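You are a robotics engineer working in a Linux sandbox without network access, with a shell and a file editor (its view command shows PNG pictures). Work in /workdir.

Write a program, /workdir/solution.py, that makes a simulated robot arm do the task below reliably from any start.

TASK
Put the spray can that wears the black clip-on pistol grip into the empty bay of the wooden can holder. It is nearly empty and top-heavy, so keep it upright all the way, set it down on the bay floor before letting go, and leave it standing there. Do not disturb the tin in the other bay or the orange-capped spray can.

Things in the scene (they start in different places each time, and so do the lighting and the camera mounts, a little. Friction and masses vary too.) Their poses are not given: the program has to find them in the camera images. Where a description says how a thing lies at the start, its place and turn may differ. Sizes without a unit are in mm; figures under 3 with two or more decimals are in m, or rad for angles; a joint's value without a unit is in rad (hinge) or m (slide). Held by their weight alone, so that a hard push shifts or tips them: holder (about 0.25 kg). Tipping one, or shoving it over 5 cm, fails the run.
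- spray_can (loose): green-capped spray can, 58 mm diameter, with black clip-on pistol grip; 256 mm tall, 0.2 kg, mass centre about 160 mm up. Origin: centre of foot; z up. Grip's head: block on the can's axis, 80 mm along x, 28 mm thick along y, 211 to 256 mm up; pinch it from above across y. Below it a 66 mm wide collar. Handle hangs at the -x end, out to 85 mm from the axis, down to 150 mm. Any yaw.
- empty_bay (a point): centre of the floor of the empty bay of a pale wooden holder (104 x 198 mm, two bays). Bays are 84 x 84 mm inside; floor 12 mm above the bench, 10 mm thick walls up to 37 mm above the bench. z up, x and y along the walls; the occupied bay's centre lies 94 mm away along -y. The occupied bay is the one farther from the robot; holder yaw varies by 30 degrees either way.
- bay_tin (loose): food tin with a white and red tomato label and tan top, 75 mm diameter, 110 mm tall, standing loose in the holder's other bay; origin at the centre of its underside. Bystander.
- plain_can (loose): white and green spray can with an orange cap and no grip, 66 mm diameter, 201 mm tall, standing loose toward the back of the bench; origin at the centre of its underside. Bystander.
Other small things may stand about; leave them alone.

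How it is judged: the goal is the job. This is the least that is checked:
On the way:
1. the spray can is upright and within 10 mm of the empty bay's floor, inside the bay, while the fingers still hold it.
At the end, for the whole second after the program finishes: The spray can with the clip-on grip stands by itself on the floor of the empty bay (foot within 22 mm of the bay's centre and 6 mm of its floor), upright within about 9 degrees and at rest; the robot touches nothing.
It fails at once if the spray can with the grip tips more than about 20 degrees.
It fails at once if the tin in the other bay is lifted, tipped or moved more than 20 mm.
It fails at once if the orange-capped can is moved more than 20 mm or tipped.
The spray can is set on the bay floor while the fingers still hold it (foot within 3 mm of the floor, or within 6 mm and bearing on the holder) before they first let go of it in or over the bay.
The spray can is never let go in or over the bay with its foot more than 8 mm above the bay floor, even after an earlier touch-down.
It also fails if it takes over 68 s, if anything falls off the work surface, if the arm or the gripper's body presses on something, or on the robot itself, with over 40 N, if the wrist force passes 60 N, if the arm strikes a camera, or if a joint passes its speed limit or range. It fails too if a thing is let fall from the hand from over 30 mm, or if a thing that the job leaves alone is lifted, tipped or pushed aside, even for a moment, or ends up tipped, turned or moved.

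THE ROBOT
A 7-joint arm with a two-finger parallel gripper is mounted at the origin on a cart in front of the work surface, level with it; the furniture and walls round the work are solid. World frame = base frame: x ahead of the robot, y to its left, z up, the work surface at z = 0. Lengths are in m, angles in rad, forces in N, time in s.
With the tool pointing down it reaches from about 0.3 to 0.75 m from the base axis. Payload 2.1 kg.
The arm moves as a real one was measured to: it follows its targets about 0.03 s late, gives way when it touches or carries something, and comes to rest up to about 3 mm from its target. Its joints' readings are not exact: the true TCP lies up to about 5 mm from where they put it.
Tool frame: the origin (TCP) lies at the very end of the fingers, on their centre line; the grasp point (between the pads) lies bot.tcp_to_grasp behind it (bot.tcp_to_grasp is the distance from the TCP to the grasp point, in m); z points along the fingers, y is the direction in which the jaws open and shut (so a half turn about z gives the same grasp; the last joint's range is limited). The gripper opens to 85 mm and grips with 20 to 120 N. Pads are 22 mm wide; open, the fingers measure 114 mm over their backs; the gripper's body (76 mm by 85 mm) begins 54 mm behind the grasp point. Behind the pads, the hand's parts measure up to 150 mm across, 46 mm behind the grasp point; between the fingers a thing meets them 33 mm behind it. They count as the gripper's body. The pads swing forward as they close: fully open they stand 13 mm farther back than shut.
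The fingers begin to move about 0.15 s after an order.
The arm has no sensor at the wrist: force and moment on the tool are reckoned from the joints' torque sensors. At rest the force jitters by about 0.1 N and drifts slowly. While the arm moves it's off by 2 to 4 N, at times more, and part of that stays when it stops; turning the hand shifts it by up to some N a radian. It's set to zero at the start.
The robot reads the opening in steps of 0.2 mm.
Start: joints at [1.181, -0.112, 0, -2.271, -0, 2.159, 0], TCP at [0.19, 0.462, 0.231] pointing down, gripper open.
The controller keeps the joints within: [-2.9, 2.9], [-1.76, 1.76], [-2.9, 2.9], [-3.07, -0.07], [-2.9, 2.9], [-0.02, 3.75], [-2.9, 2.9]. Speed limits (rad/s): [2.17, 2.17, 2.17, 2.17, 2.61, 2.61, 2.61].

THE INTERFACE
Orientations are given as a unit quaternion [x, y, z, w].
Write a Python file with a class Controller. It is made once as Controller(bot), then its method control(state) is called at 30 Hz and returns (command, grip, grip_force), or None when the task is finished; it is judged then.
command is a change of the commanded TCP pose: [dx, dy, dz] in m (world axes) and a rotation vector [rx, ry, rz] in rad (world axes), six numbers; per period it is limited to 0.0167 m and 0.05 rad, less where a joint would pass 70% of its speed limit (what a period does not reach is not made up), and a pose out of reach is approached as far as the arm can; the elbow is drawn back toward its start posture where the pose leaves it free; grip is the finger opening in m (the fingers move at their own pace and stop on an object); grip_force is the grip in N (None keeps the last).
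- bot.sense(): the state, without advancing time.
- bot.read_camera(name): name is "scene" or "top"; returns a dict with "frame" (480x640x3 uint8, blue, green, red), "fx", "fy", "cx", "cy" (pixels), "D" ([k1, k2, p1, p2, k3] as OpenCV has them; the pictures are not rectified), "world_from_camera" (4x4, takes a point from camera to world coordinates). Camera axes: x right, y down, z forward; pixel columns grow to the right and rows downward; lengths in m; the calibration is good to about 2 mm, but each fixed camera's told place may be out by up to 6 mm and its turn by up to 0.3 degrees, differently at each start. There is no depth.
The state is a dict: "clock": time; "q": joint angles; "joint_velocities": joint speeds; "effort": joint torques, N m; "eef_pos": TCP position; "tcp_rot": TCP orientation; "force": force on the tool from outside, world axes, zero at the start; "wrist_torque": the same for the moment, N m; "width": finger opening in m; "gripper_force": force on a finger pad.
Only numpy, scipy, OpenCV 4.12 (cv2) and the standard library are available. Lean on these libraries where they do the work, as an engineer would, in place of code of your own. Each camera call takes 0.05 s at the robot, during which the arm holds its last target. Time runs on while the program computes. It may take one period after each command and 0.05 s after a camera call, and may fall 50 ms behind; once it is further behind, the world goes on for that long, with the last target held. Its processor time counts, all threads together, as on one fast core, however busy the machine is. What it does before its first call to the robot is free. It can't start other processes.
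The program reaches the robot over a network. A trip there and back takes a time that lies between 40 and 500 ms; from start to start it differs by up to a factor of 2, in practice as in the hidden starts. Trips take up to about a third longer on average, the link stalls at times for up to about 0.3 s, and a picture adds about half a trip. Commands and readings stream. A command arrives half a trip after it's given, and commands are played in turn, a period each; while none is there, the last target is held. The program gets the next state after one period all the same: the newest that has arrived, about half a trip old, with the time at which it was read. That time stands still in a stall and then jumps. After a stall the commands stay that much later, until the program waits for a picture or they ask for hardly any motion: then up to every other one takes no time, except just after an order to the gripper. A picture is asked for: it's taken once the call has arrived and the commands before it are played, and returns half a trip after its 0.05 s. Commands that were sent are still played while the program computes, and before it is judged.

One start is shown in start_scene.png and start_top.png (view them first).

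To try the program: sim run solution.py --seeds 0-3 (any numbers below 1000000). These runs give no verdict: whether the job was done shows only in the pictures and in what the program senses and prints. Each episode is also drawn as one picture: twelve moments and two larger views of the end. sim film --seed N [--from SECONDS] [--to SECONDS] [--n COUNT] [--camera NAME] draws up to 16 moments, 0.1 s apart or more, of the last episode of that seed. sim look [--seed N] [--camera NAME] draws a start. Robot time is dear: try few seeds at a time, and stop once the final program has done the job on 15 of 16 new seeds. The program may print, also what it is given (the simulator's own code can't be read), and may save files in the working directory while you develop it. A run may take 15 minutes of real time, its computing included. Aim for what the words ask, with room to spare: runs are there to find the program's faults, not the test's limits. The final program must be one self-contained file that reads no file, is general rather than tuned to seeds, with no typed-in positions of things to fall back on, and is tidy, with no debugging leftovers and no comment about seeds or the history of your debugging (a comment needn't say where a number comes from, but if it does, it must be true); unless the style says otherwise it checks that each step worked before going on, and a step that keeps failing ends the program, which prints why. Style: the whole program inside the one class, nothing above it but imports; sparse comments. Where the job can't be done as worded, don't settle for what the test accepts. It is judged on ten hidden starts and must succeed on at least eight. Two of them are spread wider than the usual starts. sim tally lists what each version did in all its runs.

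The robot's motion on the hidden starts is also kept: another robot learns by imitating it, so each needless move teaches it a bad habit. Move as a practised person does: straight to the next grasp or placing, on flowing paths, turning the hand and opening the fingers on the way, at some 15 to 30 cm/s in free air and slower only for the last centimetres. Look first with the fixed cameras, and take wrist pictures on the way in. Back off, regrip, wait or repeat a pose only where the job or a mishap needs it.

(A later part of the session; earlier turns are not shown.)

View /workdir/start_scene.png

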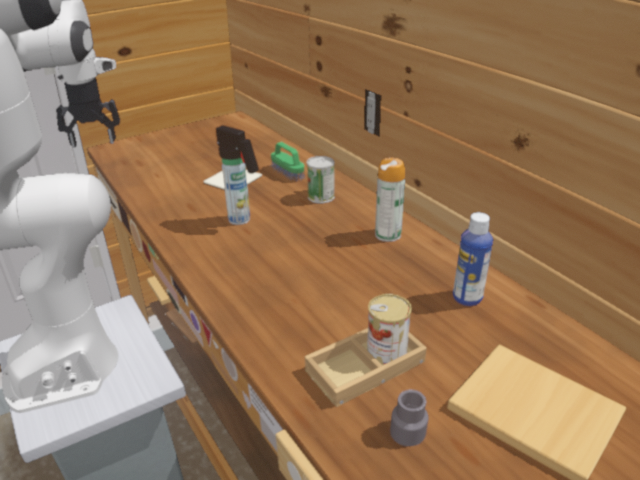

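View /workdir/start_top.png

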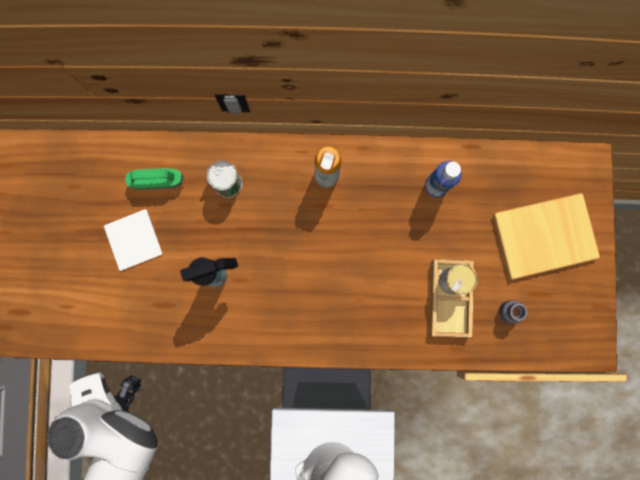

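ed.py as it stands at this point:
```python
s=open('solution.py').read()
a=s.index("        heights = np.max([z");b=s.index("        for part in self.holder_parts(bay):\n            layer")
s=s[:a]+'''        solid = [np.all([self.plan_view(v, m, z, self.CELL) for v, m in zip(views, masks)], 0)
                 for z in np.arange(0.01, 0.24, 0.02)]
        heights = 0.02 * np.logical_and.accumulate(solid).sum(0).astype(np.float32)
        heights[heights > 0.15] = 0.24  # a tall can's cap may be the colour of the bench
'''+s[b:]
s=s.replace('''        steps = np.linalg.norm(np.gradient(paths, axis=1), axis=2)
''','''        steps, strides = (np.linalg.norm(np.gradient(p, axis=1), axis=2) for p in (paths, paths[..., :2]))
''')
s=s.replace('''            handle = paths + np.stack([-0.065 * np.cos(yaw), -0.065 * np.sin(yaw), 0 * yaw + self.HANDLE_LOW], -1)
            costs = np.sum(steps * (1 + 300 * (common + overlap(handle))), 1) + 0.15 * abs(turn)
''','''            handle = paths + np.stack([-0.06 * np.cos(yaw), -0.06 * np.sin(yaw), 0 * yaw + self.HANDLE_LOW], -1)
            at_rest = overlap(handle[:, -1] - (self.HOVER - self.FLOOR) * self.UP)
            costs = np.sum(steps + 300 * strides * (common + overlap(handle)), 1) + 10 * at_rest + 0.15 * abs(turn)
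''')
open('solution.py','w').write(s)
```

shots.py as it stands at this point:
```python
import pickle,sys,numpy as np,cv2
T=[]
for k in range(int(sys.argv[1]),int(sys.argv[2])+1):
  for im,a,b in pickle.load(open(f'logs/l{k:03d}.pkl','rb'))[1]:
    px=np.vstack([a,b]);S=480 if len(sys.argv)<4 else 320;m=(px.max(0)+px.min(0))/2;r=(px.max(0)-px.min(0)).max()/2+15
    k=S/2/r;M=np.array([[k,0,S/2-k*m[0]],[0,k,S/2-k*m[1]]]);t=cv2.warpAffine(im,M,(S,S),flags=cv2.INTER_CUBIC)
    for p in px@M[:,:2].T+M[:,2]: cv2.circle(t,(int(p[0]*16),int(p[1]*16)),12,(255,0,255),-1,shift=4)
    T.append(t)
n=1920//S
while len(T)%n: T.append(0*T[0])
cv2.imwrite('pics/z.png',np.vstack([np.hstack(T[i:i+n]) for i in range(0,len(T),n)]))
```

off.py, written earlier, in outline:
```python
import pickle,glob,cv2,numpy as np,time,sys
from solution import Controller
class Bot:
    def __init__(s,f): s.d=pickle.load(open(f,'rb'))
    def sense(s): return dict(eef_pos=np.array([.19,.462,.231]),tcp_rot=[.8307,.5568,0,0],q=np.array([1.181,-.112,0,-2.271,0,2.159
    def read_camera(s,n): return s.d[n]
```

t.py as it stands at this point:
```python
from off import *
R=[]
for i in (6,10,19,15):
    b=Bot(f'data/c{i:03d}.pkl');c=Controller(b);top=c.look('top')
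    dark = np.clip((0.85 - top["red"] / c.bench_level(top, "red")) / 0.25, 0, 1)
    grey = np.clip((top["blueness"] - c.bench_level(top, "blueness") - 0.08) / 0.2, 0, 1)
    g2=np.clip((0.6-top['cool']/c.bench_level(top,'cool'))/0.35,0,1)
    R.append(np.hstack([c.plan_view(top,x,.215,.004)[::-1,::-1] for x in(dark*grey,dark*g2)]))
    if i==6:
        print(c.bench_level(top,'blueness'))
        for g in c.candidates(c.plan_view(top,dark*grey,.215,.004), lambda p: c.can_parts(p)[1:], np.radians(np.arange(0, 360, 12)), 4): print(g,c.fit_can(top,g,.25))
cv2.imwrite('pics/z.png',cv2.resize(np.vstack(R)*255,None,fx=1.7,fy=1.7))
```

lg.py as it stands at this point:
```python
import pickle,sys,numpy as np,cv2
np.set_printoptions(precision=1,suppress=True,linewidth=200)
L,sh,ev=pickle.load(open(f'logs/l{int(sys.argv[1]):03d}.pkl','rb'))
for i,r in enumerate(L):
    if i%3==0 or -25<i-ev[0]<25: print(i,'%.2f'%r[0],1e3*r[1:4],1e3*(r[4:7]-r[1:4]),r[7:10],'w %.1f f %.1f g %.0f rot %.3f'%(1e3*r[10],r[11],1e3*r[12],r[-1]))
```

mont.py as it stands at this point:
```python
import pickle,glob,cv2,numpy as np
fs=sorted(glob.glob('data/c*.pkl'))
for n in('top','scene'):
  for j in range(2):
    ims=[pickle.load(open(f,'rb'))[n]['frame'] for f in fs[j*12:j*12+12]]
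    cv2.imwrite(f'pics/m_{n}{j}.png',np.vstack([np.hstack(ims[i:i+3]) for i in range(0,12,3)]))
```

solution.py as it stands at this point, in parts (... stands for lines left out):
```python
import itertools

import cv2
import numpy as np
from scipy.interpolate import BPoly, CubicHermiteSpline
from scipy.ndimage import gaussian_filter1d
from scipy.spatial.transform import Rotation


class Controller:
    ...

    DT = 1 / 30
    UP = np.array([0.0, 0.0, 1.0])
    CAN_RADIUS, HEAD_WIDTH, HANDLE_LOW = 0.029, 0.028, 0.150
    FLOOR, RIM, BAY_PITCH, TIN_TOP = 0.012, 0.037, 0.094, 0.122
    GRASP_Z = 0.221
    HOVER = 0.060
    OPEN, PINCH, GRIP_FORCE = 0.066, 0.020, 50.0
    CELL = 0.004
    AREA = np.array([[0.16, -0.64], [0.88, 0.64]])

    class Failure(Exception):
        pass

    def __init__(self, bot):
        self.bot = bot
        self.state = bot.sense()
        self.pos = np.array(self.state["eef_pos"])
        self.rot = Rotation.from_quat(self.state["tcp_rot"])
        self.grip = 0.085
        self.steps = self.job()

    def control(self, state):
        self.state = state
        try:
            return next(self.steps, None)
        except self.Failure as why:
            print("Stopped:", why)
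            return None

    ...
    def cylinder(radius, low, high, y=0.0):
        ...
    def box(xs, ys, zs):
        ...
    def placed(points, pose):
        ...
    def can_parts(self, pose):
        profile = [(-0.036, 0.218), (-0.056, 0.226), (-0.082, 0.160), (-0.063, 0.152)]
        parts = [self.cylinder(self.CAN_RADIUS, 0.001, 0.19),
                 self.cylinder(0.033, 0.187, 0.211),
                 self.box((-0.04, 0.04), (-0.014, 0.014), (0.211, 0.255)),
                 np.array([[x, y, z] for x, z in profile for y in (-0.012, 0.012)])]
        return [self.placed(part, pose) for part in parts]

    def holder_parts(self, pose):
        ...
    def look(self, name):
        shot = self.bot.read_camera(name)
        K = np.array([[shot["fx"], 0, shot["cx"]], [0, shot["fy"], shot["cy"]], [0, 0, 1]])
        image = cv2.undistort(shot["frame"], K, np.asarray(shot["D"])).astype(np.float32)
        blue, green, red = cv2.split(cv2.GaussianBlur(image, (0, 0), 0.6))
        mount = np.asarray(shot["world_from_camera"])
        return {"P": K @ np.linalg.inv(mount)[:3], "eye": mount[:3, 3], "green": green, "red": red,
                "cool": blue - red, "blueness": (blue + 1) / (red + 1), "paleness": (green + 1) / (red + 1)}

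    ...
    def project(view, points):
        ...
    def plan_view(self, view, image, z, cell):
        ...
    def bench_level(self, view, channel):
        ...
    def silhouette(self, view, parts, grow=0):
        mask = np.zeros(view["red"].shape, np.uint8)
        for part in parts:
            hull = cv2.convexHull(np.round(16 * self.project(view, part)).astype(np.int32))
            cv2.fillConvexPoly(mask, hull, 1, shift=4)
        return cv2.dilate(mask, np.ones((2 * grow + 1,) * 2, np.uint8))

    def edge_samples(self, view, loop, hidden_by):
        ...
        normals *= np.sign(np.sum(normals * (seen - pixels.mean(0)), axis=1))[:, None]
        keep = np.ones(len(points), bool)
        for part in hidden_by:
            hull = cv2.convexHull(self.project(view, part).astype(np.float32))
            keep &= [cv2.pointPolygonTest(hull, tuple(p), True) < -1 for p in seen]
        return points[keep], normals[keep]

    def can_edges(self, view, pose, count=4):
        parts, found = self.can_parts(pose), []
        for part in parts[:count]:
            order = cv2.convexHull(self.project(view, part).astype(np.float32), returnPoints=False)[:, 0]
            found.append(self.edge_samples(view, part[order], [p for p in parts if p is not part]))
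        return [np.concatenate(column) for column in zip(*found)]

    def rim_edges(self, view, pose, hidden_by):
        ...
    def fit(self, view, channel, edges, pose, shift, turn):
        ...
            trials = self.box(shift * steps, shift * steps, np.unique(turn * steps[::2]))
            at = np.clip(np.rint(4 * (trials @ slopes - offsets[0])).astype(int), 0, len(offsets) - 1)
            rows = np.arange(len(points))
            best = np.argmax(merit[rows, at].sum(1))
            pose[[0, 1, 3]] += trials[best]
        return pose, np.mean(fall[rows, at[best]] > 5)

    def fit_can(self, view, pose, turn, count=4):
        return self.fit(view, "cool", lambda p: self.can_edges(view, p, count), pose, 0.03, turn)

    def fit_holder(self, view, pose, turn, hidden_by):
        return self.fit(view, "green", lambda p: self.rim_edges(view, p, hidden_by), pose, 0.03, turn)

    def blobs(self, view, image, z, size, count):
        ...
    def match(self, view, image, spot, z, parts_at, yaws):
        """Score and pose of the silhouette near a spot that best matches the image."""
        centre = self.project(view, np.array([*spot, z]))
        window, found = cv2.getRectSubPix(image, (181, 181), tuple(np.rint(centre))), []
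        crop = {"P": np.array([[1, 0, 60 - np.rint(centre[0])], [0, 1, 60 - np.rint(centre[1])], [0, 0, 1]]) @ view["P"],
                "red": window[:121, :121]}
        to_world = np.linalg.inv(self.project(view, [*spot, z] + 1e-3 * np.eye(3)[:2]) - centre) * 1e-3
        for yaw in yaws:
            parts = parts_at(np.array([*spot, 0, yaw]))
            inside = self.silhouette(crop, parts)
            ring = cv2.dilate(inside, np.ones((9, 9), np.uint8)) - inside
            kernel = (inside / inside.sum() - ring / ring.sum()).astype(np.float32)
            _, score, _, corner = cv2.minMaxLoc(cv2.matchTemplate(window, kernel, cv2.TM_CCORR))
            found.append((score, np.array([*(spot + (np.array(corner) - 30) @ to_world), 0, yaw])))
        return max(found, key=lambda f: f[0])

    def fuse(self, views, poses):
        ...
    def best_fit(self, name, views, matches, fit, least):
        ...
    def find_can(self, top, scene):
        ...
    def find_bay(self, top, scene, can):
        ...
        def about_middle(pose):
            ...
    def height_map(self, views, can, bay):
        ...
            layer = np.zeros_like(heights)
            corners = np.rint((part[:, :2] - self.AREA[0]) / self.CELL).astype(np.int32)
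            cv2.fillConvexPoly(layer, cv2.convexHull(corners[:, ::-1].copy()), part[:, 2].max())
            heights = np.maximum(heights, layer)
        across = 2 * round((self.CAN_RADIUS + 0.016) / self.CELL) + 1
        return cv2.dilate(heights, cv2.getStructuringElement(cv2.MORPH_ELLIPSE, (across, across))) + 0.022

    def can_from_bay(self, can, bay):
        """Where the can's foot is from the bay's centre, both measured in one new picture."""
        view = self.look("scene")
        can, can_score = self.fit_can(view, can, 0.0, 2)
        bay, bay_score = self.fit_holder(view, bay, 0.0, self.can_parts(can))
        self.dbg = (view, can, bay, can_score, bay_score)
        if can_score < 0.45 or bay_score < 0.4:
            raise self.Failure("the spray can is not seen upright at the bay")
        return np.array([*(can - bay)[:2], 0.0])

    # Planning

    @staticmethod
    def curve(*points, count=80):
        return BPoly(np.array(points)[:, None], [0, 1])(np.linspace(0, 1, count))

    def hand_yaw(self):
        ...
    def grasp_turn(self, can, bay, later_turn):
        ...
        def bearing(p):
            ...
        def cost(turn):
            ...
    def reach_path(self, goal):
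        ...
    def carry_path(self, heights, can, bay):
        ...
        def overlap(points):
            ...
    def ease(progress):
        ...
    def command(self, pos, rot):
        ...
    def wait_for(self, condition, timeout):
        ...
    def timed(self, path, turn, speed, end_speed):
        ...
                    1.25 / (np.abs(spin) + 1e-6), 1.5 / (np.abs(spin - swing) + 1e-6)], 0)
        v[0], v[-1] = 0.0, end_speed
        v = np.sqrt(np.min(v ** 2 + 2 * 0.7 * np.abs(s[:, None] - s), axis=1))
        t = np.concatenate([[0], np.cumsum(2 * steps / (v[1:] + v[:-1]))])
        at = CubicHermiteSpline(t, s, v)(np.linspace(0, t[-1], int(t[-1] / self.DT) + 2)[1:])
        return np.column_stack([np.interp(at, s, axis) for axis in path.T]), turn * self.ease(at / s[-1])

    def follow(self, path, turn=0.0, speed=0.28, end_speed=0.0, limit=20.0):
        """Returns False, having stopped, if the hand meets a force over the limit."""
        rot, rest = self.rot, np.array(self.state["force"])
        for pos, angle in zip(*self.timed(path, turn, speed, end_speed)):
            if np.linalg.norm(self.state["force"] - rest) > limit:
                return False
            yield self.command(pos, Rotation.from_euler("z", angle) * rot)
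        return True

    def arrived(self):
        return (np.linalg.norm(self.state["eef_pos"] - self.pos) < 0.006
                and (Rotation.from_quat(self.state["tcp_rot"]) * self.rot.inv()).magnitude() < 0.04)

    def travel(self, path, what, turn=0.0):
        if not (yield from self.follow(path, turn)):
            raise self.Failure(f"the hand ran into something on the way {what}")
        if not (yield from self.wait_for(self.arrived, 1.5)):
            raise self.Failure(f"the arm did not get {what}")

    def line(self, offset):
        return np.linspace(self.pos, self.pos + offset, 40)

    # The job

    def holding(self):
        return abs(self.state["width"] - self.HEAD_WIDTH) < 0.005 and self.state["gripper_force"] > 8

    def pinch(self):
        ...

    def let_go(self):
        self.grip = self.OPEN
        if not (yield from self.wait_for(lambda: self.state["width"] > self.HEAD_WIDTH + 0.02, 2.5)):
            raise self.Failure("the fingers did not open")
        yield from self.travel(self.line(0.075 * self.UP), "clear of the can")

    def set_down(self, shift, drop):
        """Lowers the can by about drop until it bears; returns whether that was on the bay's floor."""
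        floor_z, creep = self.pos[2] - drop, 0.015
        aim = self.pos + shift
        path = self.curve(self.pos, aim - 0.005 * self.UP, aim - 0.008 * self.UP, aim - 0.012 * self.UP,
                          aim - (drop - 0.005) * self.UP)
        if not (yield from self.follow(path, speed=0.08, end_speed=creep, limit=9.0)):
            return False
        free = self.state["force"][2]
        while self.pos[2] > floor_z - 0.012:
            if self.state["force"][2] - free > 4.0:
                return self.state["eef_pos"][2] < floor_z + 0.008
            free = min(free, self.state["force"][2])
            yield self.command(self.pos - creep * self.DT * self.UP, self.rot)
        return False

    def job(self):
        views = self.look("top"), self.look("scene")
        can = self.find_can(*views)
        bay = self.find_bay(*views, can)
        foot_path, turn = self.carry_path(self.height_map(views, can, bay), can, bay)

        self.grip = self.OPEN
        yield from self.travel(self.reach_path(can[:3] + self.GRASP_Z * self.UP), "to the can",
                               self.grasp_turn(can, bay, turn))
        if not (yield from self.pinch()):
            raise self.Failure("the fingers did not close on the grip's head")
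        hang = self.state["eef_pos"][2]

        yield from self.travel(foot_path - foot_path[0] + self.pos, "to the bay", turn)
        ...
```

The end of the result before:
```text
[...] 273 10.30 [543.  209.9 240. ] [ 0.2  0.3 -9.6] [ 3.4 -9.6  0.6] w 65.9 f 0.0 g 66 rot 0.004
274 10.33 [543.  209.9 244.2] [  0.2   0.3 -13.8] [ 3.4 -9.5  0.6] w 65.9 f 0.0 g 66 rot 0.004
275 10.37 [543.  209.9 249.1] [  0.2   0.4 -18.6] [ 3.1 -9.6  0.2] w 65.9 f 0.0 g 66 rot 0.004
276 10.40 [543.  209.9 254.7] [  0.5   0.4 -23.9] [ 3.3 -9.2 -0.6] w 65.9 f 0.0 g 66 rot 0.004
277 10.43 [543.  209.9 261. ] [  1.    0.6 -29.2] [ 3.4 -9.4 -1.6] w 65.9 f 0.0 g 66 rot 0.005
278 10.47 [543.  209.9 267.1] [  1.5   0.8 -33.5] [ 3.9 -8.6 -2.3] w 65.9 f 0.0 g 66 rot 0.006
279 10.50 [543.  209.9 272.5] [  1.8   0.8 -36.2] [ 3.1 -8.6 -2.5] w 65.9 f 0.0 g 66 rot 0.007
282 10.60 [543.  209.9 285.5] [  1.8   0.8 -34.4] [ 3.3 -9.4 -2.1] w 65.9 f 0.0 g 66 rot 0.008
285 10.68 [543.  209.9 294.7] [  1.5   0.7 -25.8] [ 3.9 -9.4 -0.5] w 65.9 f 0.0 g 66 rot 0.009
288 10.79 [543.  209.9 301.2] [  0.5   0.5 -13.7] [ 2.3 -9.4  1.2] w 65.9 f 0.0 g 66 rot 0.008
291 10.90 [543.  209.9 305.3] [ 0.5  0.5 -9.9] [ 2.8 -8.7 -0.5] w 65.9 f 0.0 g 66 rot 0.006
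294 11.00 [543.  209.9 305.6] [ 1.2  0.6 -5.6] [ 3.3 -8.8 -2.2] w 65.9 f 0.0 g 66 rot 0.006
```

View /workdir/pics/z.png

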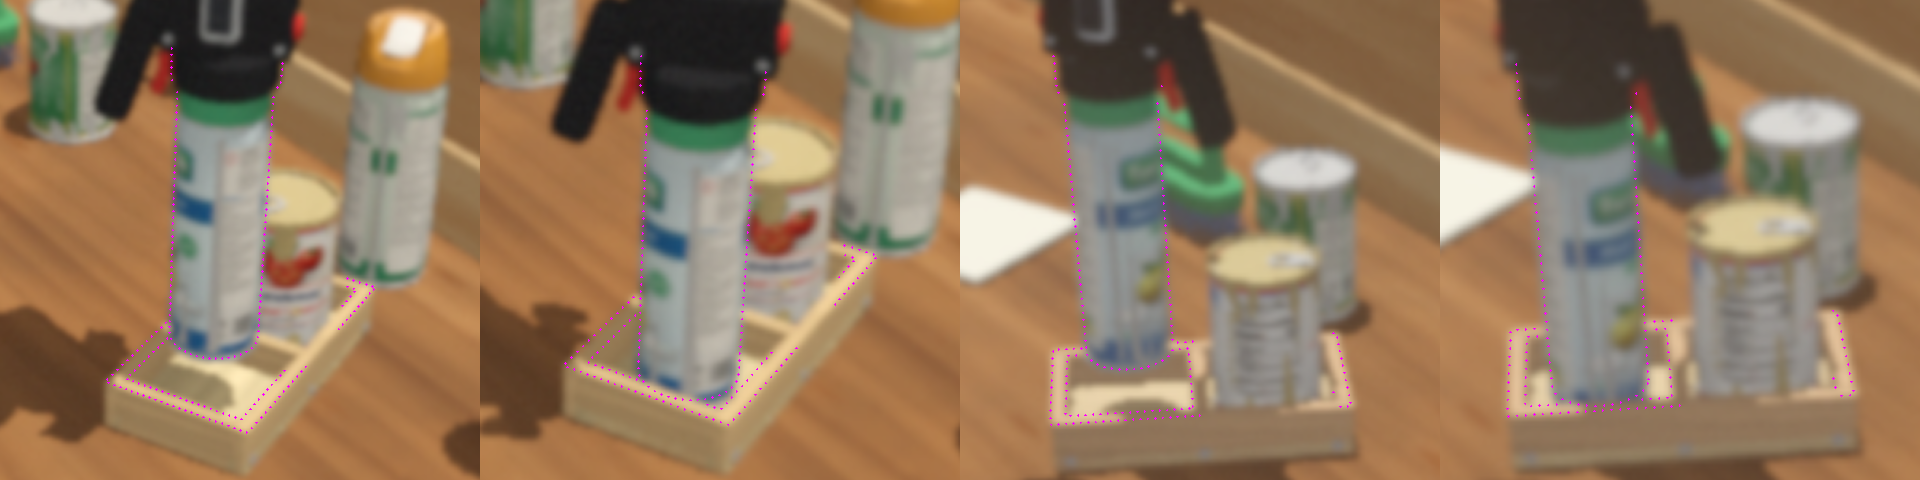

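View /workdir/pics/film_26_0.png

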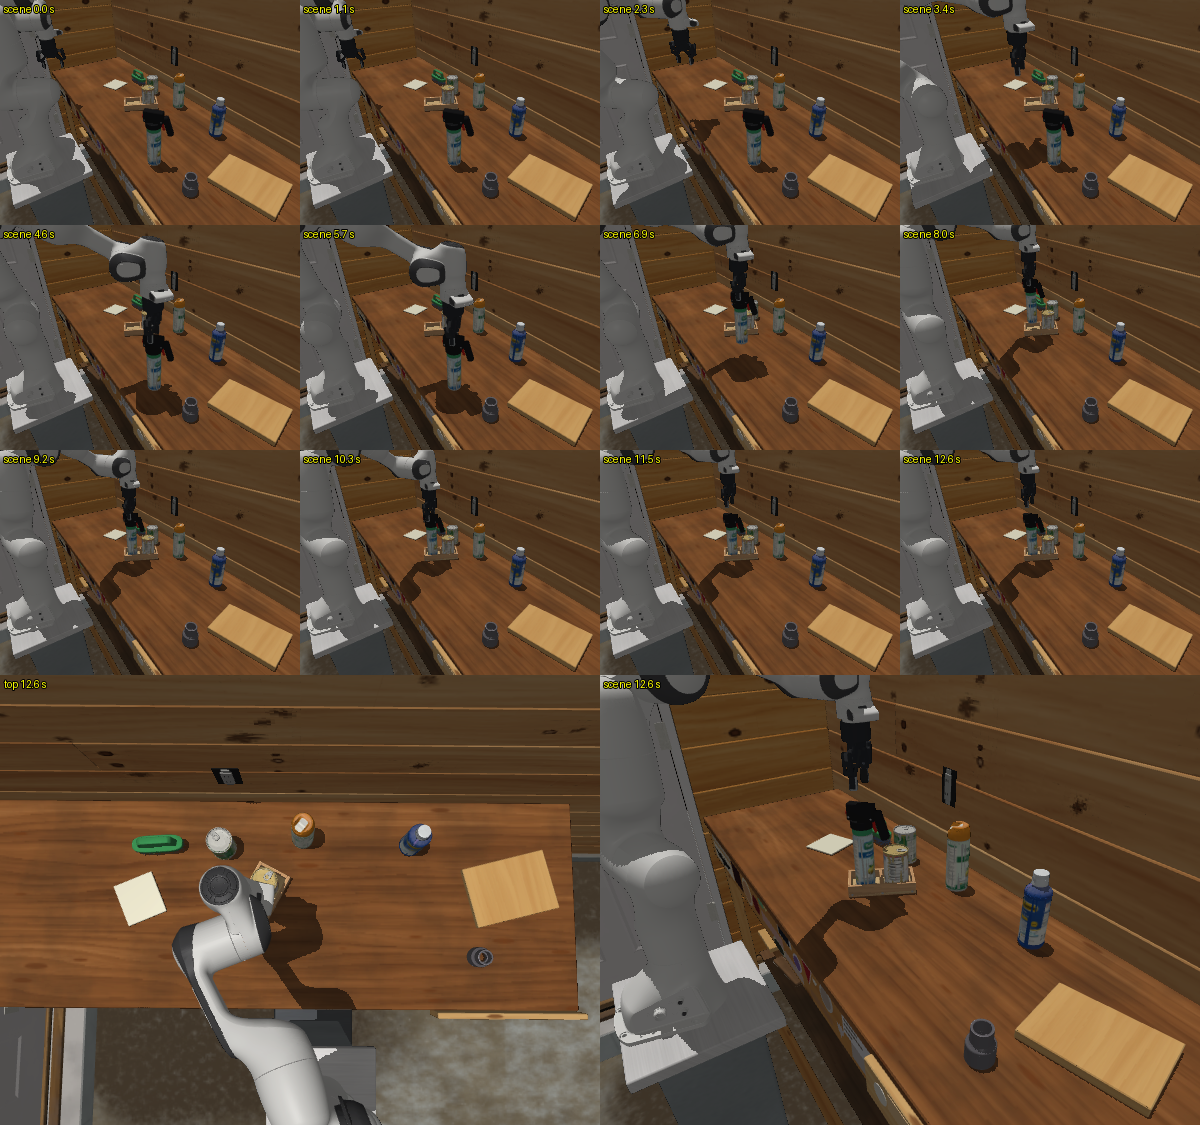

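```bash
cd /workdir; cat > ed.py <<'E'
import re
s=open('solution.py').read()
def rep(a,b):
    global s
    assert a in s,a
    s=s.replace(a,b)
s=re.sub(r' *self\.dbg = .*\n','',s)
rep("import itertools\n","import itertools\nfrom collections import deque\n")
rep("0.066, 0.020, 50.0","0.072, 0.020, 50.0")
rep("        self.grip = 0.085\n","        self.grip = self.OPEN\n        self.forces = deque(maxlen=20)\n")
rep("        self.state = state\n","        self.state = state\n        self.forces.append(np.array(state[\"force\"]))\n")
rep('''"eye": mount[:3, 3], "green": green, "red": red,
                "cool": blue - red, "blueness": (blue + 1) / (red + 1), "paleness": (green + 1) / (red + 1)}''','''"eye": mount[:3, 3], "size": red.shape,
                "green": green, "red": red, "cool": blue - red,
                "blueness": (blue + 1) / (red + 1), "paleness": (green + 1) / (red + 1)}''')
rep('np.zeros(view["red"].shape','np.zeros(view["size"]')
a=s.index("        window, found = ");b=s.index("        to_world =")
s=s[:a]+'''        u, v = np.rint(centre)
        window, found = cv2.getRectSubPix(image, (181, 181), (u, v)), []
        crop = {"P": np.array([[1, 0, 60 - u], [0, 1, 60 - v], [0, 0, 1]]) @ view["P"], "size": (121, 121)}
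'''+s[b:]
rep('''            parts = parts_at(np.array([*spot, 0, yaw]))
            inside = self.silhouette(crop, parts)
''','''            inside = self.silhouette(crop, parts_at(np.array([*spot, 0, yaw])))
''')
rep("def can_edges(self, view, pose, count=4):","def can_edges(self, view, pose, zs):")
rep("for part in parts[:count]:","for part in parts:")
rep('''if p is not part]))
        return [np.concatenate(column) for column in zip(*found)]''','''if p is not part]))
        points, normals = (np.concatenate(column) for column in zip(*found))
        keep = (points[:, 2] >= zs[0]) & (points[:, 2] <= zs[1])
        return points[keep], normals[keep]''')
rep("def fit_can(self, view, pose, turn, count=4):","def fit_can(self, view, pose, turn, zs=(0, np.inf)):")
rep("self.can_edges(view, p, count)","self.can_edges(view, p, zs)")
a=s.index("    def can_from_bay");b=s.index("    # Planning")
s=s[:a]+'''    def can_from_bay(self, view, can, bay, zs):
        """Where the can is from the bay's centre. One picture shows both, so the camera's error cancels."""
        can, can_score = self.fit_can(view, can, 0.0, zs)
        bay, bay_score = self.fit_holder(view, bay, 0.0, self.can_parts(can))
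        if can_score < 0.45 or bay_score < 0.35:
            raise self.Failure("the spray can is not seen upright at the bay")
        return np.array([*(can - bay)[:2], 0.0])

'''+s[b:]
a=s.index("    def follow(");b=s.index("    def arrived")
s=s[:a]+'''    def follow(self, path, turn=0.0, speed=0.28, end_speed=0.0, limit=15.0):
        """Returns False, having stopped, if the force on the hand jumps by more than the limit."""
        rot = self.rot
        for pos, angle in zip(*self.timed(path, turn, speed, end_speed)):
            if np.linalg.norm(self.forces[-1] - np.median(self.forces, axis=0)) > limit:
                return False
            yield self.command(pos, Rotation.from_euler("z", angle) * rot)
        return True

'''+s[b:]
rep('''what, turn=0.0):
        if not (yield from self.follow(path, turn)):''','''what, turn=0.0, limit=15.0):
        if not (yield from self.follow(path, turn, limit=limit)):''')
rep('''    def line(self, offset):
        return np.linspace(self.pos, self.pos + offset, 40)
''','''    def rise(self, height, what):
        yield from self.travel(np.linspace(self.pos, self.pos + height * self.UP, 40), what, limit=np.inf)
''')
rep('''self.travel(self.line(0.075 * self.UP), "clear of the can")''','''self.rise(0.075, "clear of the can")''')
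a=s.index("    def set_down(")
s=s[:a]+'''    def set_down(self, shift, drop):
        """Lowers the can by about drop until it bears; returns whether that was on the bay's floor."""
        floor_z, creep, aim = self.pos[2] - drop, 0.015, self.pos + shift
        path = self.curve(self.pos, *(aim - down * self.UP for down in (0.004, 0.007, 0.012, drop - 0.003)))
        if not (yield from self.follow(path, speed=0.06, end_speed=creep, limit=7.0)):
            return False
        free, bearing = np.median(self.forces, axis=0)[2], set()
        while len(bearing) < 4:
            if self.pos[2] < floor_z - 0.014:
                return False
            bearing = bearing | {self.state["clock"]} if self.state["force"][2] > free + 4.0 else set()
            yield self.command(self.pos - (0 if bearing else creep * self.DT) * self.UP, self.rot)
        return self.bot.sense()["eef_pos"][2] < self.floor_tcp + 0.007

    def job(self):
        views = self.look("top"), self.look("scene")
        can = self.find_can(*views)
        bay = self.find_bay(*views, can)
        foot_path, turn = self.carry_path(self.height_map(views, can, bay), can, bay)

        reach = self.reach_path(can[:3] + self.GRASP_Z * self.UP)
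        yield from self.travel(reach, "to the can", self.grasp_turn(can, bay, turn))
        if not (yield from self.pinch()):
            raise self.Failure("the fingers did not close on the grip's head")
        hang = self.state["eef_pos"][2]

        yield from self.travel(foot_path - foot_path[0] + self.pos, "to the bay", turn)
        hover_z, yaw = self.pos[2], can[3] + turn
        for _ in range(3):
            if not self.holding():
                raise self.Failure("the can is no longer in the fingers")
            view = self.look("scene")
            x, y, foot_z = self.bot.sense()["eef_pos"] - hang * self.UP
            offset = self.can_from_bay(view, [x, y, foot_z, yaw], bay, (0, foot_z + 0.14))
            if (yield from self.set_down(-offset, foot_z - self.FLOOR, hang + self.FLOOR)):
                break
            yield from self.rise(hover_z - self.pos[2], "back above the bay")
        else:
            raise self.Failure("the can did not reach the bay's floor; it is still held")

        yield from self.let_go()
        offset = self.can_from_bay(self.look("scene"), [*bay[:2], self.FLOOR, yaw], bay, (self.RIM, np.inf))
        if np.linalg.norm(offset) > 0.02:
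            raise self.Failure("the can does not stand in the bay")
        print("The can stands in the bay.")
'''
rep("def set_down(self, shift, drop):","def set_down(self, shift, drop, floor_z):")
rep("floor_z, creep, aim = self.pos[2] - drop, 0.015, self.pos + shift","lowest, creep, aim = self.pos[2] - drop - 0.014, 0.015, self.pos + shift")
rep("self.pos[2] < floor_z - 0.014","self.pos[2] < lowest")
rep('self.bot.sense()["eef_pos"][2] < self.floor_tcp + 0.007','self.state["eef_pos"][2] < floor_z + 0.008')
rep("returns whether that was on the bay's floor","returns whether the hand is then near floor_z")
open('solution.py','w').write(s)
E
python3 ed.py; cat > wrap.txt <<'E'

import pickle, os, time
_Base = Controller
class Controller(_Base):
    def __init__(s, bot):
        s.log=[]; s.shots=[]; s.ev=[]; s.fits=[]
        super().__init__(bot)
    def look(s,n):
        v=super().look(n); return v
    def fit(s,*a):
        r=super().fit(*a); s.fits.append(r); return r
    def find_bay(s,t,sc,can):
        b=super().find_bay(t,sc,can); print('can',can.round(3),'bay',b.round(3),'scores',np.round([s.fits[i][1]+s.fits[i+1][1] for i in range(0,12,2)],2)); return b
    def can_from_bay(s,v,can,bay,zs):
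        try:
            r=super().can_from_bay(v,can,bay,zs)
        finally:
            (c,cs),(b,bs)=s.fits[-2:]
            s.shots.append((v,c,b,zs))
            print('t %.2f off'%s.state['clock'],(1e3*(c-b)[:2]).round(1),'scores %.2f %.2f'%(cs,bs),'bayshift',(1e3*(b-bay)[:2]).round(1))
        #INJECT
        return r
    def set_down(s,shift,drop,fz):
        n=len(s.log); r=yield from super().set_down(shift,drop,fz)
        print('set_down',r,'meas-floor %.1f cmd-floor %.1f dF %.1f'%(1e3*(s.state['eef_pos'][2]-fz),1e3*(s.pos[2]-fz),s.state['force'][2]-s.log[n+5][9]))
        s.ev.append(len(s.log))
        return r
    def control(s,st):
        r=super().control(st)
        s.log.append([st['clock'],*s.pos,*st['eef_pos'],*st['force'],st['width'],st['gripper_force'],s.grip,*st['q'],(Rotation.from_quat(st['tcp_rot'])*s.rot.inv()).magnitude()])
        if r is None:
            L=np.array(s.log);F=L[:,7:10];j=[np.linalg.norm(F[i]-np.median(F[max(0,i-19):i+1],0)) for i in range(1,(s.ev or [len(F)+12])[0]-12)]
            print('max jump %.1f q7 %.2f q4 %.2f'%(max(j),abs(L[:,19]).max(),L[:,16].min()))
            sh=[(np.dstack([v['cool']+v['red'],v['green'],v['red']]).clip(0,255).astype(np.uint8),s.project(v,s.can_edges(v,c,zs)[0]),s.project(v,s.rim_edges(v,b,s.can_parts(c))[0])) for v,c,b,zs in s.shots]
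            k=len(os.listdir('/workdir/logs'))
            pickle.dump((L,sh,s.ev),open(f'/workdir/logs/l{k:03d}.pkl','wb')); print('log',k)
        return r
E
cat solution.py wrap.txt > dev.py; sim run dev.py --seeds 2-7; python3 shots.py 2 7 s
```

View /workdir/pics/z.png

```text
seed 2: ran (12.12 s, 0.57 s of it while the program computed)
  peaks (forces smoothed over 0.04 s; joint_speed as a share of its limit): {'wrist_N': 5.82, 'joint_speed': 0.29}
  printed:
    can [ 0.503 -0.187  0.     5.936] bay [0.547 0.144 0.    1.153] scores [1.85 1.04 0.9  1.63 0.63 0.4 ]
    t 7.38 off [3.2 6.4] scores 0.91 0.62 bayshift [-2.5  2.5]
    set_down True meas-floor -0.0 cmd-floor -3.6 dF 7.6
    t 10.48 off [-2.  -5.2] scores 0.83 0.77 bayshift [-2.9  2. ]
    The can stands in the bay.
    max jump 5.4 q7 0.61 q4 -2.48
    log 3
seed 3: ran (7.95 s, 0.57 s of it while the program computed)
  peaks (forces smoothed over 0.04 s; joint_speed as a share of its limit): {'wrist_N': 4.4, 'joint_speed': 0.36}
  printed:
    can [0.335 0.294 0.    3.239] bay [ 0.42  -0.124  0.     1.656] scores [1.94 1.02 0.8  1.62 0.63 0.44]
    t 6.31 off [-1.2  2.7] scores 1.00 0.31 bayshift [-1.4  2.6]
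    Stopped: the spray can is not seen upright at the bay
    max jump 4.9 q7 0.66 q4 -2.46
    log 2
seed 4: ran (12.4 s, 0.57 s of it while the program computed)
  peaks (forces smoothed over 0.04 s; joint_speed as a share of its limit): {'wrist_N': 4.54, 'joint_speed': 0.4}
  printed:
    can [ 0.567 -0.1    0.     5.483] bay [0.437 0.208 0.    1.139] scores [1.72 1.07 0.87 1.52 0.62 0.38]
    t 7.83 off [1.1 3.8] scores 0.84 0.61 bayshift [ 0.  -1.7]
    set_down True meas-floor -0.3 cmd-floor -2.5 dF 6.3
    t 10.89 off [-1.7 -4.7] scores 0.79 0.66 bayshift [ 0.  -1.7]
    The can stands in the bay.
    max jump 7.0 q7 1.22 q4 -2.38
    log 4
seed 5: ran (11.52 s, 0.57 s of it while the program computed)
  peaks (forces smoothed over 0.04 s; joint_speed as a share of its limit): {'wrist_N': 4.32, 'joint_speed': 0.37}
  printed:
    can [0.566 0.169 0.    5.703] bay [ 0.464 -0.233  0.     1.354] scores [1.92 1.04 0.87 1.61 0.63 0.37]
    t 7.08 off [-0.1  4.9] scores 0.97 0.82 bayshift [ 0.3 -1.4]
    set_down True meas-floor -0.1 cmd-floor -2.7 dF 6.3
    t 10.00 off [-2.8 -4.6] scores 0.81 0.86 bayshift [ 0.5 -1.1]
    The can stands in the bay.
    max jump 5.7 q7 0.95 q4 -2.27
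    log 5
seed 6: ran (13.87 s, 0.59 s of it while the program computed)
  peaks (forces smoothed over 0.04 s; joint_speed as a share of its limit): {'wrist_N': 7.93, 'joint_speed': 0.34}
  printed:
    can [ 0.548 -0.258  0.     3.092] bay [0.5   0.25  0.    1.443] scores [1.82 1.04 0.94 1.67 0.63 0.39]
    t 8.67 off [1.6 2. ] scores 0.90 0.81 bayshift [2.3 7. ]
    set_down True meas-floor 0.1 cmd-floor -3.9 dF 9.4
    t 12.15 off [-0.6 -2.9] scores 0.79 0.90 bayshift [2.3 6.9]
    The can stands in the bay.
    max jump 5.8 q7 0.52 q4 -2.48
    log 6
seed 7: ran (12.62 s, 0.58 s of it while the program computed)
  peaks (forces smoothed over 0.04 s; joint_speed as a share of its limit): {'wrist_N': 8.46, 'joint_speed': 0.34}
  printed:
    can [0.429 0.163 0.    2.638] bay [ 0.374 -0.275  0.     1.3  ] scores [1.89 1.09 0.92 1.52 0.63 0.36]
    t 7.58 off [-0.5  5.7] scores 1.00 0.86 bayshift [-4.9 -1.4]
    set_down True meas-floor 0.1 cmd-floor -4.9 dF 9.1
    t 10.96 off [-2.3 -5. ] scores 0.86 0.88 bayshift [-4.6 -1.9]
    The can stands in the bay.
    max jump 5.2 q7 0.98 q4 -2.42
    log 7
seed 2 drawn, picture: /workdir/pics/film_32_2.png
seed 3 drawn, picture: /workdir/pics/film_32_3.png
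seed 4 drawn, picture: /workdir/pics/film_32_4.png
seed 5 drawn, picture: /workdir/pics/film_32_5.png
seed 6 drawn, picture: /workdir/pics/film_32_6.png
seed 7 drawn, picture: /workdir/pics/film_32_7.png
6 run
```

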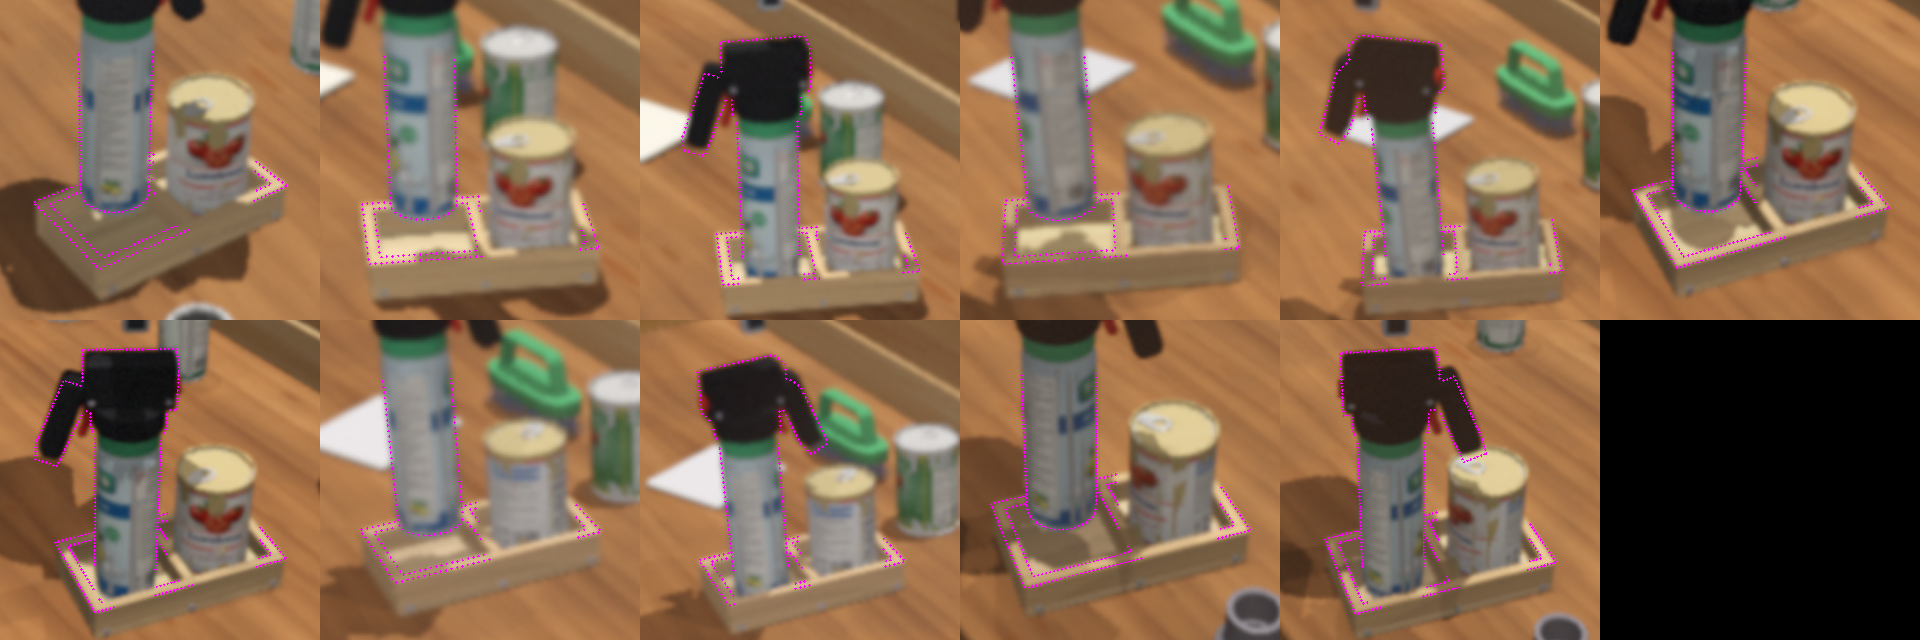

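```bash
cd /workdir; cat > t.py <<'E'
from off import *
D=[]
for f in sorted(glob.glob('data/c*.pkl')):
    b=Bot(f);c=Controller(b);top,sc=c.look('top'),c.look('scene');can=c.find_can(top,sc);bay=c.find_bay(top,sc,can)
    ab=c.fit_can(top,can,.1)[0];h=c.can_parts(can)
    hb=c.fit_holder(sc,bay,0,h)[0]-c.fit_holder(top,bay,0,h)[0]
    ray=(can[:2]-sc['eye'][:2]);ray/=np.linalg.norm(ray)
    r=[(c.fit_can(sc,ab,0,zs)[0]-ab-hb)[:2] for zs in((0,.14),(.037,9),(0,9))]
    D.append([[1e3*x@ray,1e3*x@[ray[1],-ray[0]]] for x in r])
print(np.mean(D,0),np.std(D,0))
E
python3 t.py; sed -i 's/self.CAN_RADIUS, 0.001, 0.19/self.CAN_RADIUS, 0.004, 0.19/' solution.py; python3 t.py; python3 lg.py 7 | tail -62 | head -50
```

```text
[[ 1.661  0.362]
 [-1.197  0.307]
 [ 0.299  0.309]] [[3.151 1.44 ]
 [4.797 1.628]
 [3.201 1.559]]
[[-2.699  0.546]
 [-1.755  0.344]
 [-2.152  0.431]] [[2.943 1.402]
 [4.973 1.547]
 [3.473 1.515]]
201 8.15 [ 374.6 -280.1  273.7] [-1.6  6.4  6.3] [-1.  -2.6 -1.6] w 27.3 f 49.4 g 19 rot 0.002
204 8.26 [ 374.6 -280.6  267.9] [-1.6  6.5 11.7] [-1.1 -2.1 -1.1] w 27.3 f 49.4 g 19 rot 0.002
207 8.37 [ 374.6 -280.7  262. ] [-1.6  2.7 13.3] [ 0.4 -3.5 -0.7] w 27.3 f 49.4 g 19 rot 0.003
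210 8.46 [ 374.6 -280.8  256.2] [-1.3  0.6 12.9] [-1.  -4.1 -1.8] w 27.3 f 49.4 g 19 rot 0.004
213 8.56 [ 374.6 -280.8  250.3] [-0.8  1.5 12.1] [-0.4 -3.9 -1. ] w 27.3 f 49.4 g 19 rot 0.005
216 8.66 [ 374.6 -280.8  244.5] [-0.8  2.1 12.8] [-1.3 -3.7 -1.3] w 27.3 f 49.4 g 19 rot 0.004
219 8.76 [ 374.6 -280.8  239.1] [-1.3  1.6 12.8] [-1.2 -3.7 -1.1] w 27.3 f 49.4 g 19 rot 0.004
220 8.80 [ 374.6 -280.8  237.7] [-1.4  1.5 11.6] [-1.2 -2.9 -2. ] w 27.3 f 49.4 g 19 rot 0.004
221 8.82 [ 374.6 -280.8  236.9] [-1.3  1.5 10.9] [-1.2 -2.6 -2.8] w 27.3 f 49.4 g 19 rot 0.004
222 8.86 [ 374.6 -280.8  236.4] [-1.3  1.5  9.3] [-0.6 -2.8 -2.5] w 27.3 f 49.4 g 19 rot 0.004
223 8.89 [ 374.6 -280.8  235.9] [-1.2  1.6  7.7] [-0.7 -3.2 -2.7] w 27.3 f 49.4 g 19 rot 0.004
224 8.93 [ 374.6 -280.8  235.4] [-1.   1.7  5.7] [-0.9 -2.6 -2.6] w 27.3 f 49.4 g 19 rot 0.004
225 8.96 [ 374.6 -280.8  234.9] [-1.   1.7  4.8] [-0.6 -2.4 -2. ] w 27.3 f 49.4 g 19 rot 0.004
226 9.00 [ 374.6 -280.8  234.4] [-0.9  1.7  3.1] [-1.2 -1.8 -2.2] w 27.3 f 49.4 g 19 rot 0.004
227 9.03 [ 374.6 -280.8  233.9] [-0.9  1.7  2.5] [-1.2 -1.8 -2.1] w 27.3 f 49.4 g 19 rot 0.004
228 9.05 [ 374.6 -280.8  233.4] [-0.9  1.7  2.2] [-1.1 -1.7 -2.7] w 27.3 f 49.4 g 19 rot 0.004
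229 9.07 [ 374.6 -280.8  232.9] [-0.9  1.6  2. ] [-1.  -1.4 -2.7] w 27.3 f 49.4 g 19 rot 0.004
230 9.13 [ 374.6 -280.8  232.4] [-0.9  1.5  1.9] [-1.2 -1.8 -2.5] w 27.3 f 49.4 g 19 rot 0.004
231 9.16 [ 374.6 -280.8  231.9] [-0.9  1.5  2.4] [-1.2 -1.7 -2.3] w 27.3 f 49.4 g 19 rot 0.003
232 9.18 [ 374.6 -280.8  231.4] [-0.9  1.5  2.9] [-1.2 -1.7 -2.1] w 27.3 f 49.4 g 19 rot 0.003
233 9.22 [ 374.6 -280.8  230.9] [-0.9  1.5  3.3] [-1.2 -1.8 -1.8] w 27.3 f 49.4 g 19 rot 0.003
234 9.25 [ 374.6 -280.8  230.4] [-1.   1.6  3.7] [-1.4 -1.7 -1.9] w 27.3 f 49.4 g 19 rot 0.003
235 9.29 [ 374.6 -280.8  230.4] [-1.   1.6  3.2] [-3.1 -0.3  7.4] w 27.3 f 50.9 g 19 rot 0.003
236 9.31 [ 374.6 -280.8  229.9] [-0.8  1.6  3.8] [-1.6 -2.4 -1. ] w 27.3 f 49.6 g 19 rot 0.002
237 9.36 [ 374.6 -280.8  229.4] [-0.5  1.5  4.2] [-1.9 -2.   0.7] w 27.3 f 49.8 g 19 rot 0.002
238 9.38 [ 374.6 -280.8  228.9] [-0.5  1.5  4.7] [-2.1 -1.8  2.6] w 27.3 f 49.9 g 19 rot 0.002
239 9.42 [ 374.6 -280.8  228.4] [-0.5  1.5  5.2] [-2.2 -1.8  2.8] w 27.3 f 50.0 g 19 rot 0.002
240 9.46 [ 374.6 -280.8  228.4] [-0.5  1.5  5.1] [-2.3 -1.6  3.9] w 27.3 f 50.1 g 19 rot 0.002
241 9.49 [ 374.6 -280.8  228.4] [-0.4  1.5  5.1] [-2.4 -1.5  4.5] w 27.3 f 50.2 g 19 rot 0.002
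242 9.52 [ 374.6 -280.8  228.4] [-0.4  1.5  5.1] [-2.6 -1.5  4.9] w 27.3 f 50.2 g 19 rot 0.002
243 9.56 [ 374.6 -280.8  228.4] [-0.4  1.5  5.1] [-2.6 -1.2  5.9] w 27.3 f 50.4 g 19 rot 0.002
244 9.60 [ 374.6 -280.8  228.4] [-0.4  1.5  5.1] [-2.8 -0.8  7.4] w 27.3 f 50.6 g 72 rot 0.002
245 9.62 [ 374.6 -280.8  228.4] [-0.3  1.5  5.1] [-2.9 -0.8  8.1] w 27.3 f 50.7 g 72 rot 0.002
246 9.66 [ 374.6 -280.8  228.4] [-0.3  1.5  5.1] [-2.9 -0.8  8.5] w 27.3 f 50.7 g 72 rot 0.002
247 9.69 [ 374.6 -280.8  228.4] [-0.3  1.5  5. ] [-3.  -0.9  8.4] w 27.3 f 50.8 g 72 rot 0.002
248 9.72 [ 374.6 -280.8  228.4] [-0.3  1.5  5. ] [-3.1 -0.9  8.3] w 27.3 f 50.8 g 72 rot 0.002
249 9.77 [ 374.6 -280.8  228.4] [-0.3  1.5  5. ] [-3.  -1.   8.4] w 27.3 f 50.8 g 72 rot 0.002
250 9.79 [ 374.6 -280.8  228.4] [-0.3  1.5  5. ] [-3.1 -1.   8.3] w 27.3 f 50.8 g 72 rot 0.002
251 9.81 [ 374.6 -280.8  228.4] [-0.3  1.5  5. ] [-3.  -1.   8.3] w 27.3 f 50.8 g 72 rot 0.002
252 9.85 [ 374.6 -280.8  228.4] [-0.3  1.5  5. ] [-3.  -1.   8.3] w 27.3 f 50.8 g 72 rot 0.002
253 9.89 [ 374.6 -280.8  228.4] [-0.3  1.5  5. ] [-3.  -1.   8.4] w 27.3 f 50.8 g 72 rot 0.002
254 9.93 [ 374.6 -280.8  228.4] [-0.4  1.5  5. ] [-2.4 -2.   1. ] w 27.9 f 12.2 g 72 rot 0.002
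255 9.96 [ 374.6 -280.8  228.4] [-0.7  1.7  4. ] [-1.4 -1.9  1.4] w 32.1 f 0.0 g 72 rot 0.002
256 10.00 [ 374.6 -280.8  228.4] [-0.9  1.7  2.1] [-1.6 -1.8  0.6] w 38.2 f 0.0 g 72 rot 0.002
257 10.03 [ 374.6 -280.8  228.4] [-1.   1.6  0.6] [-1.3 -1.9  0.2] w 43.2 f 0.0 g 72 rot 0.003
258 10.06 [ 374.6 -280.8  228.4] [-0.9  1.4 -0.2] [-0.9 -2.   0.3] w 46.9 f 0.0 g 72 rot 0.003
259 10.07 [ 374.6 -280.8  228.8] [-0.8  1.3 -1. ] [-1.2 -2.3  0.1] w 49.3 f 0.0 g 72 rot 0.003
260 10.13 [ 374.6 -280.8  229.9] [-0.5  1.2 -2.4] [-1.6 -1.8  0.2] w 58.0 f 0.0 g 72 rot 0.003
261 10.16 [ 374.6 -280.8  231.8] [-0.4  1.2 -4.1] [-1.6 -1.8  0.2] w 61.6 f 0.0 g 72 rot 0.003
262 10.19 [ 374.6 -280.8  234.4] [-0.3  1.2 -6.6] [-1.8 -2.1 -0. ] w 66.3 f 0.0 g 72 rot 0.003
```

```bash
cd /workdir; cat > ed.py <<'E'
s=open('solution.py').read()
def rep(a,b):
    global s
    assert a in s,a
    s=s.replace(a,b)
rep("self.CAN_RADIUS, 0.004, 0.19","self.CAN_RADIUS, 0.003, 0.19")
a=s.index("    def can_from_bay");b=s.index("    # Planning")
s=s[:a]+'''    def can_from_bay(self, view, can, zs, earlier):
        """Where the can is from the bay's centre, both as the scene camera sees them, so its error cancels.

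        The earlier fit of the holder serves when the arm's shadow dulls the rim."""
        can, can_score = self.fit_can(view, can, 0.0, zs)
        bay, bay_score = max(self.fit_holder(view, earlier[0], 0.0, self.can_parts(can)), earlier, key=lambda f: f[1])
        if can_score < 0.45 or bay_score < 0.3:
            raise self.Failure("the spray can is not seen upright at the bay")
        return np.array([*(can - bay)[:2], 0.0])

'''+s[b:]
rep("        foot_path, turn =","        bay_fit = self.fit_holder(views[1], bay, 0.0, self.can_parts(can))\n        foot_path, turn =")
rep("bay, (0, foot_z + 0.14))","(0, foot_z + 0.14), bay_fit)")
rep("bay, (self.RIM, np.inf))","(self.RIM, np.inf), bay_fit)")
open('solution.py','w').write(s)
s=open('wrap.txt').read()
rep("def can_from_bay(s,v,can,bay,zs):","def can_from_bay(s,v,can,zs,e):\n        bay=e[0]")
rep("(v,can,bay,zs)\n","(v,can,zs,e)\n")
rep("'scores %.2f %.2f'%(cs,bs)","'scores %.2f %.2f/%.2f'%(cs,bs,e[1])")
open('wrap.txt','w').write(s)
E
python3 ed.py; cat solution.py wrap.txt > dev.py; sim run dev.py --seeds 3; sed 's/#INJECT/if len(s.shots)==1: r=r+np.array([0.021,0,0])/' dev.py > dev_rim.py; sim run dev_rim.py --seeds 6
```

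```text
seed 3: ran (11.21 s, 0.53 s of it while the program computed)
  peaks (forces smoothed over 0.04 s; joint_speed as a share of its limit): {'wrist_N': 8.41, 'joint_speed': 0.36}
  printed:
    can [0.335 0.294 0.    3.239] bay [ 0.42  -0.124  0.     1.656] scores [1.92 1.02 0.77 1.62 0.63 0.44]
    t 6.28 off [-2.3  0.3] scores 1.00 0.32/0.85 bayshift [-0.3  0. ]
    set_down True meas-floor 0.0 cmd-floor -4.9 dF 7.1
    t 9.56 off [-1.4 -5.9] scores 0.84 0.43/0.85 bayshift [-0.9 -0.3]
    The can stands in the bay.
    max jump 4.9 q7 0.66 q4 -2.46
    log 8
seed 3 drawn, picture: /workdir/pics/film_33_3.png
1 run
seed 6: ran (16.27 s, 0.6 s of it while the program computed)
  peaks (forces smoothed over 0.04 s; joint_speed as a share of its limit): {'wrist_N': 23.33, 'joint_speed': 0.34}
  printed:
    can [ 0.547 -0.258  0.     3.092] bay [0.5   0.25  0.    1.443] scores [1.81 1.04 0.98 1.67 0.63 0.39]
    t 8.64 off [0.8 0.1] scores 0.88 0.80/0.84 bayshift [0.8 0.5]
    set_down False meas-floor 24.6 cmd-floor 10.4 dF 9.5
    t 10.61 off [-21.6  -1.7] scores 0.91 0.84/0.84 bayshift [1.1 0.5]
    set_down True meas-floor 0.0 cmd-floor -5.3 dF 6.0
    t 14.38 off [ 0.1 -0.7] scores 0.80 0.87/0.84 bayshift [0.8 0.5]
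    The can stands in the bay.
    max jump 6.2 q7 0.53 q4 -2.48
    log 9
seed 6 drawn, picture: /workdir/pics/film_34_6.png
1 run
```

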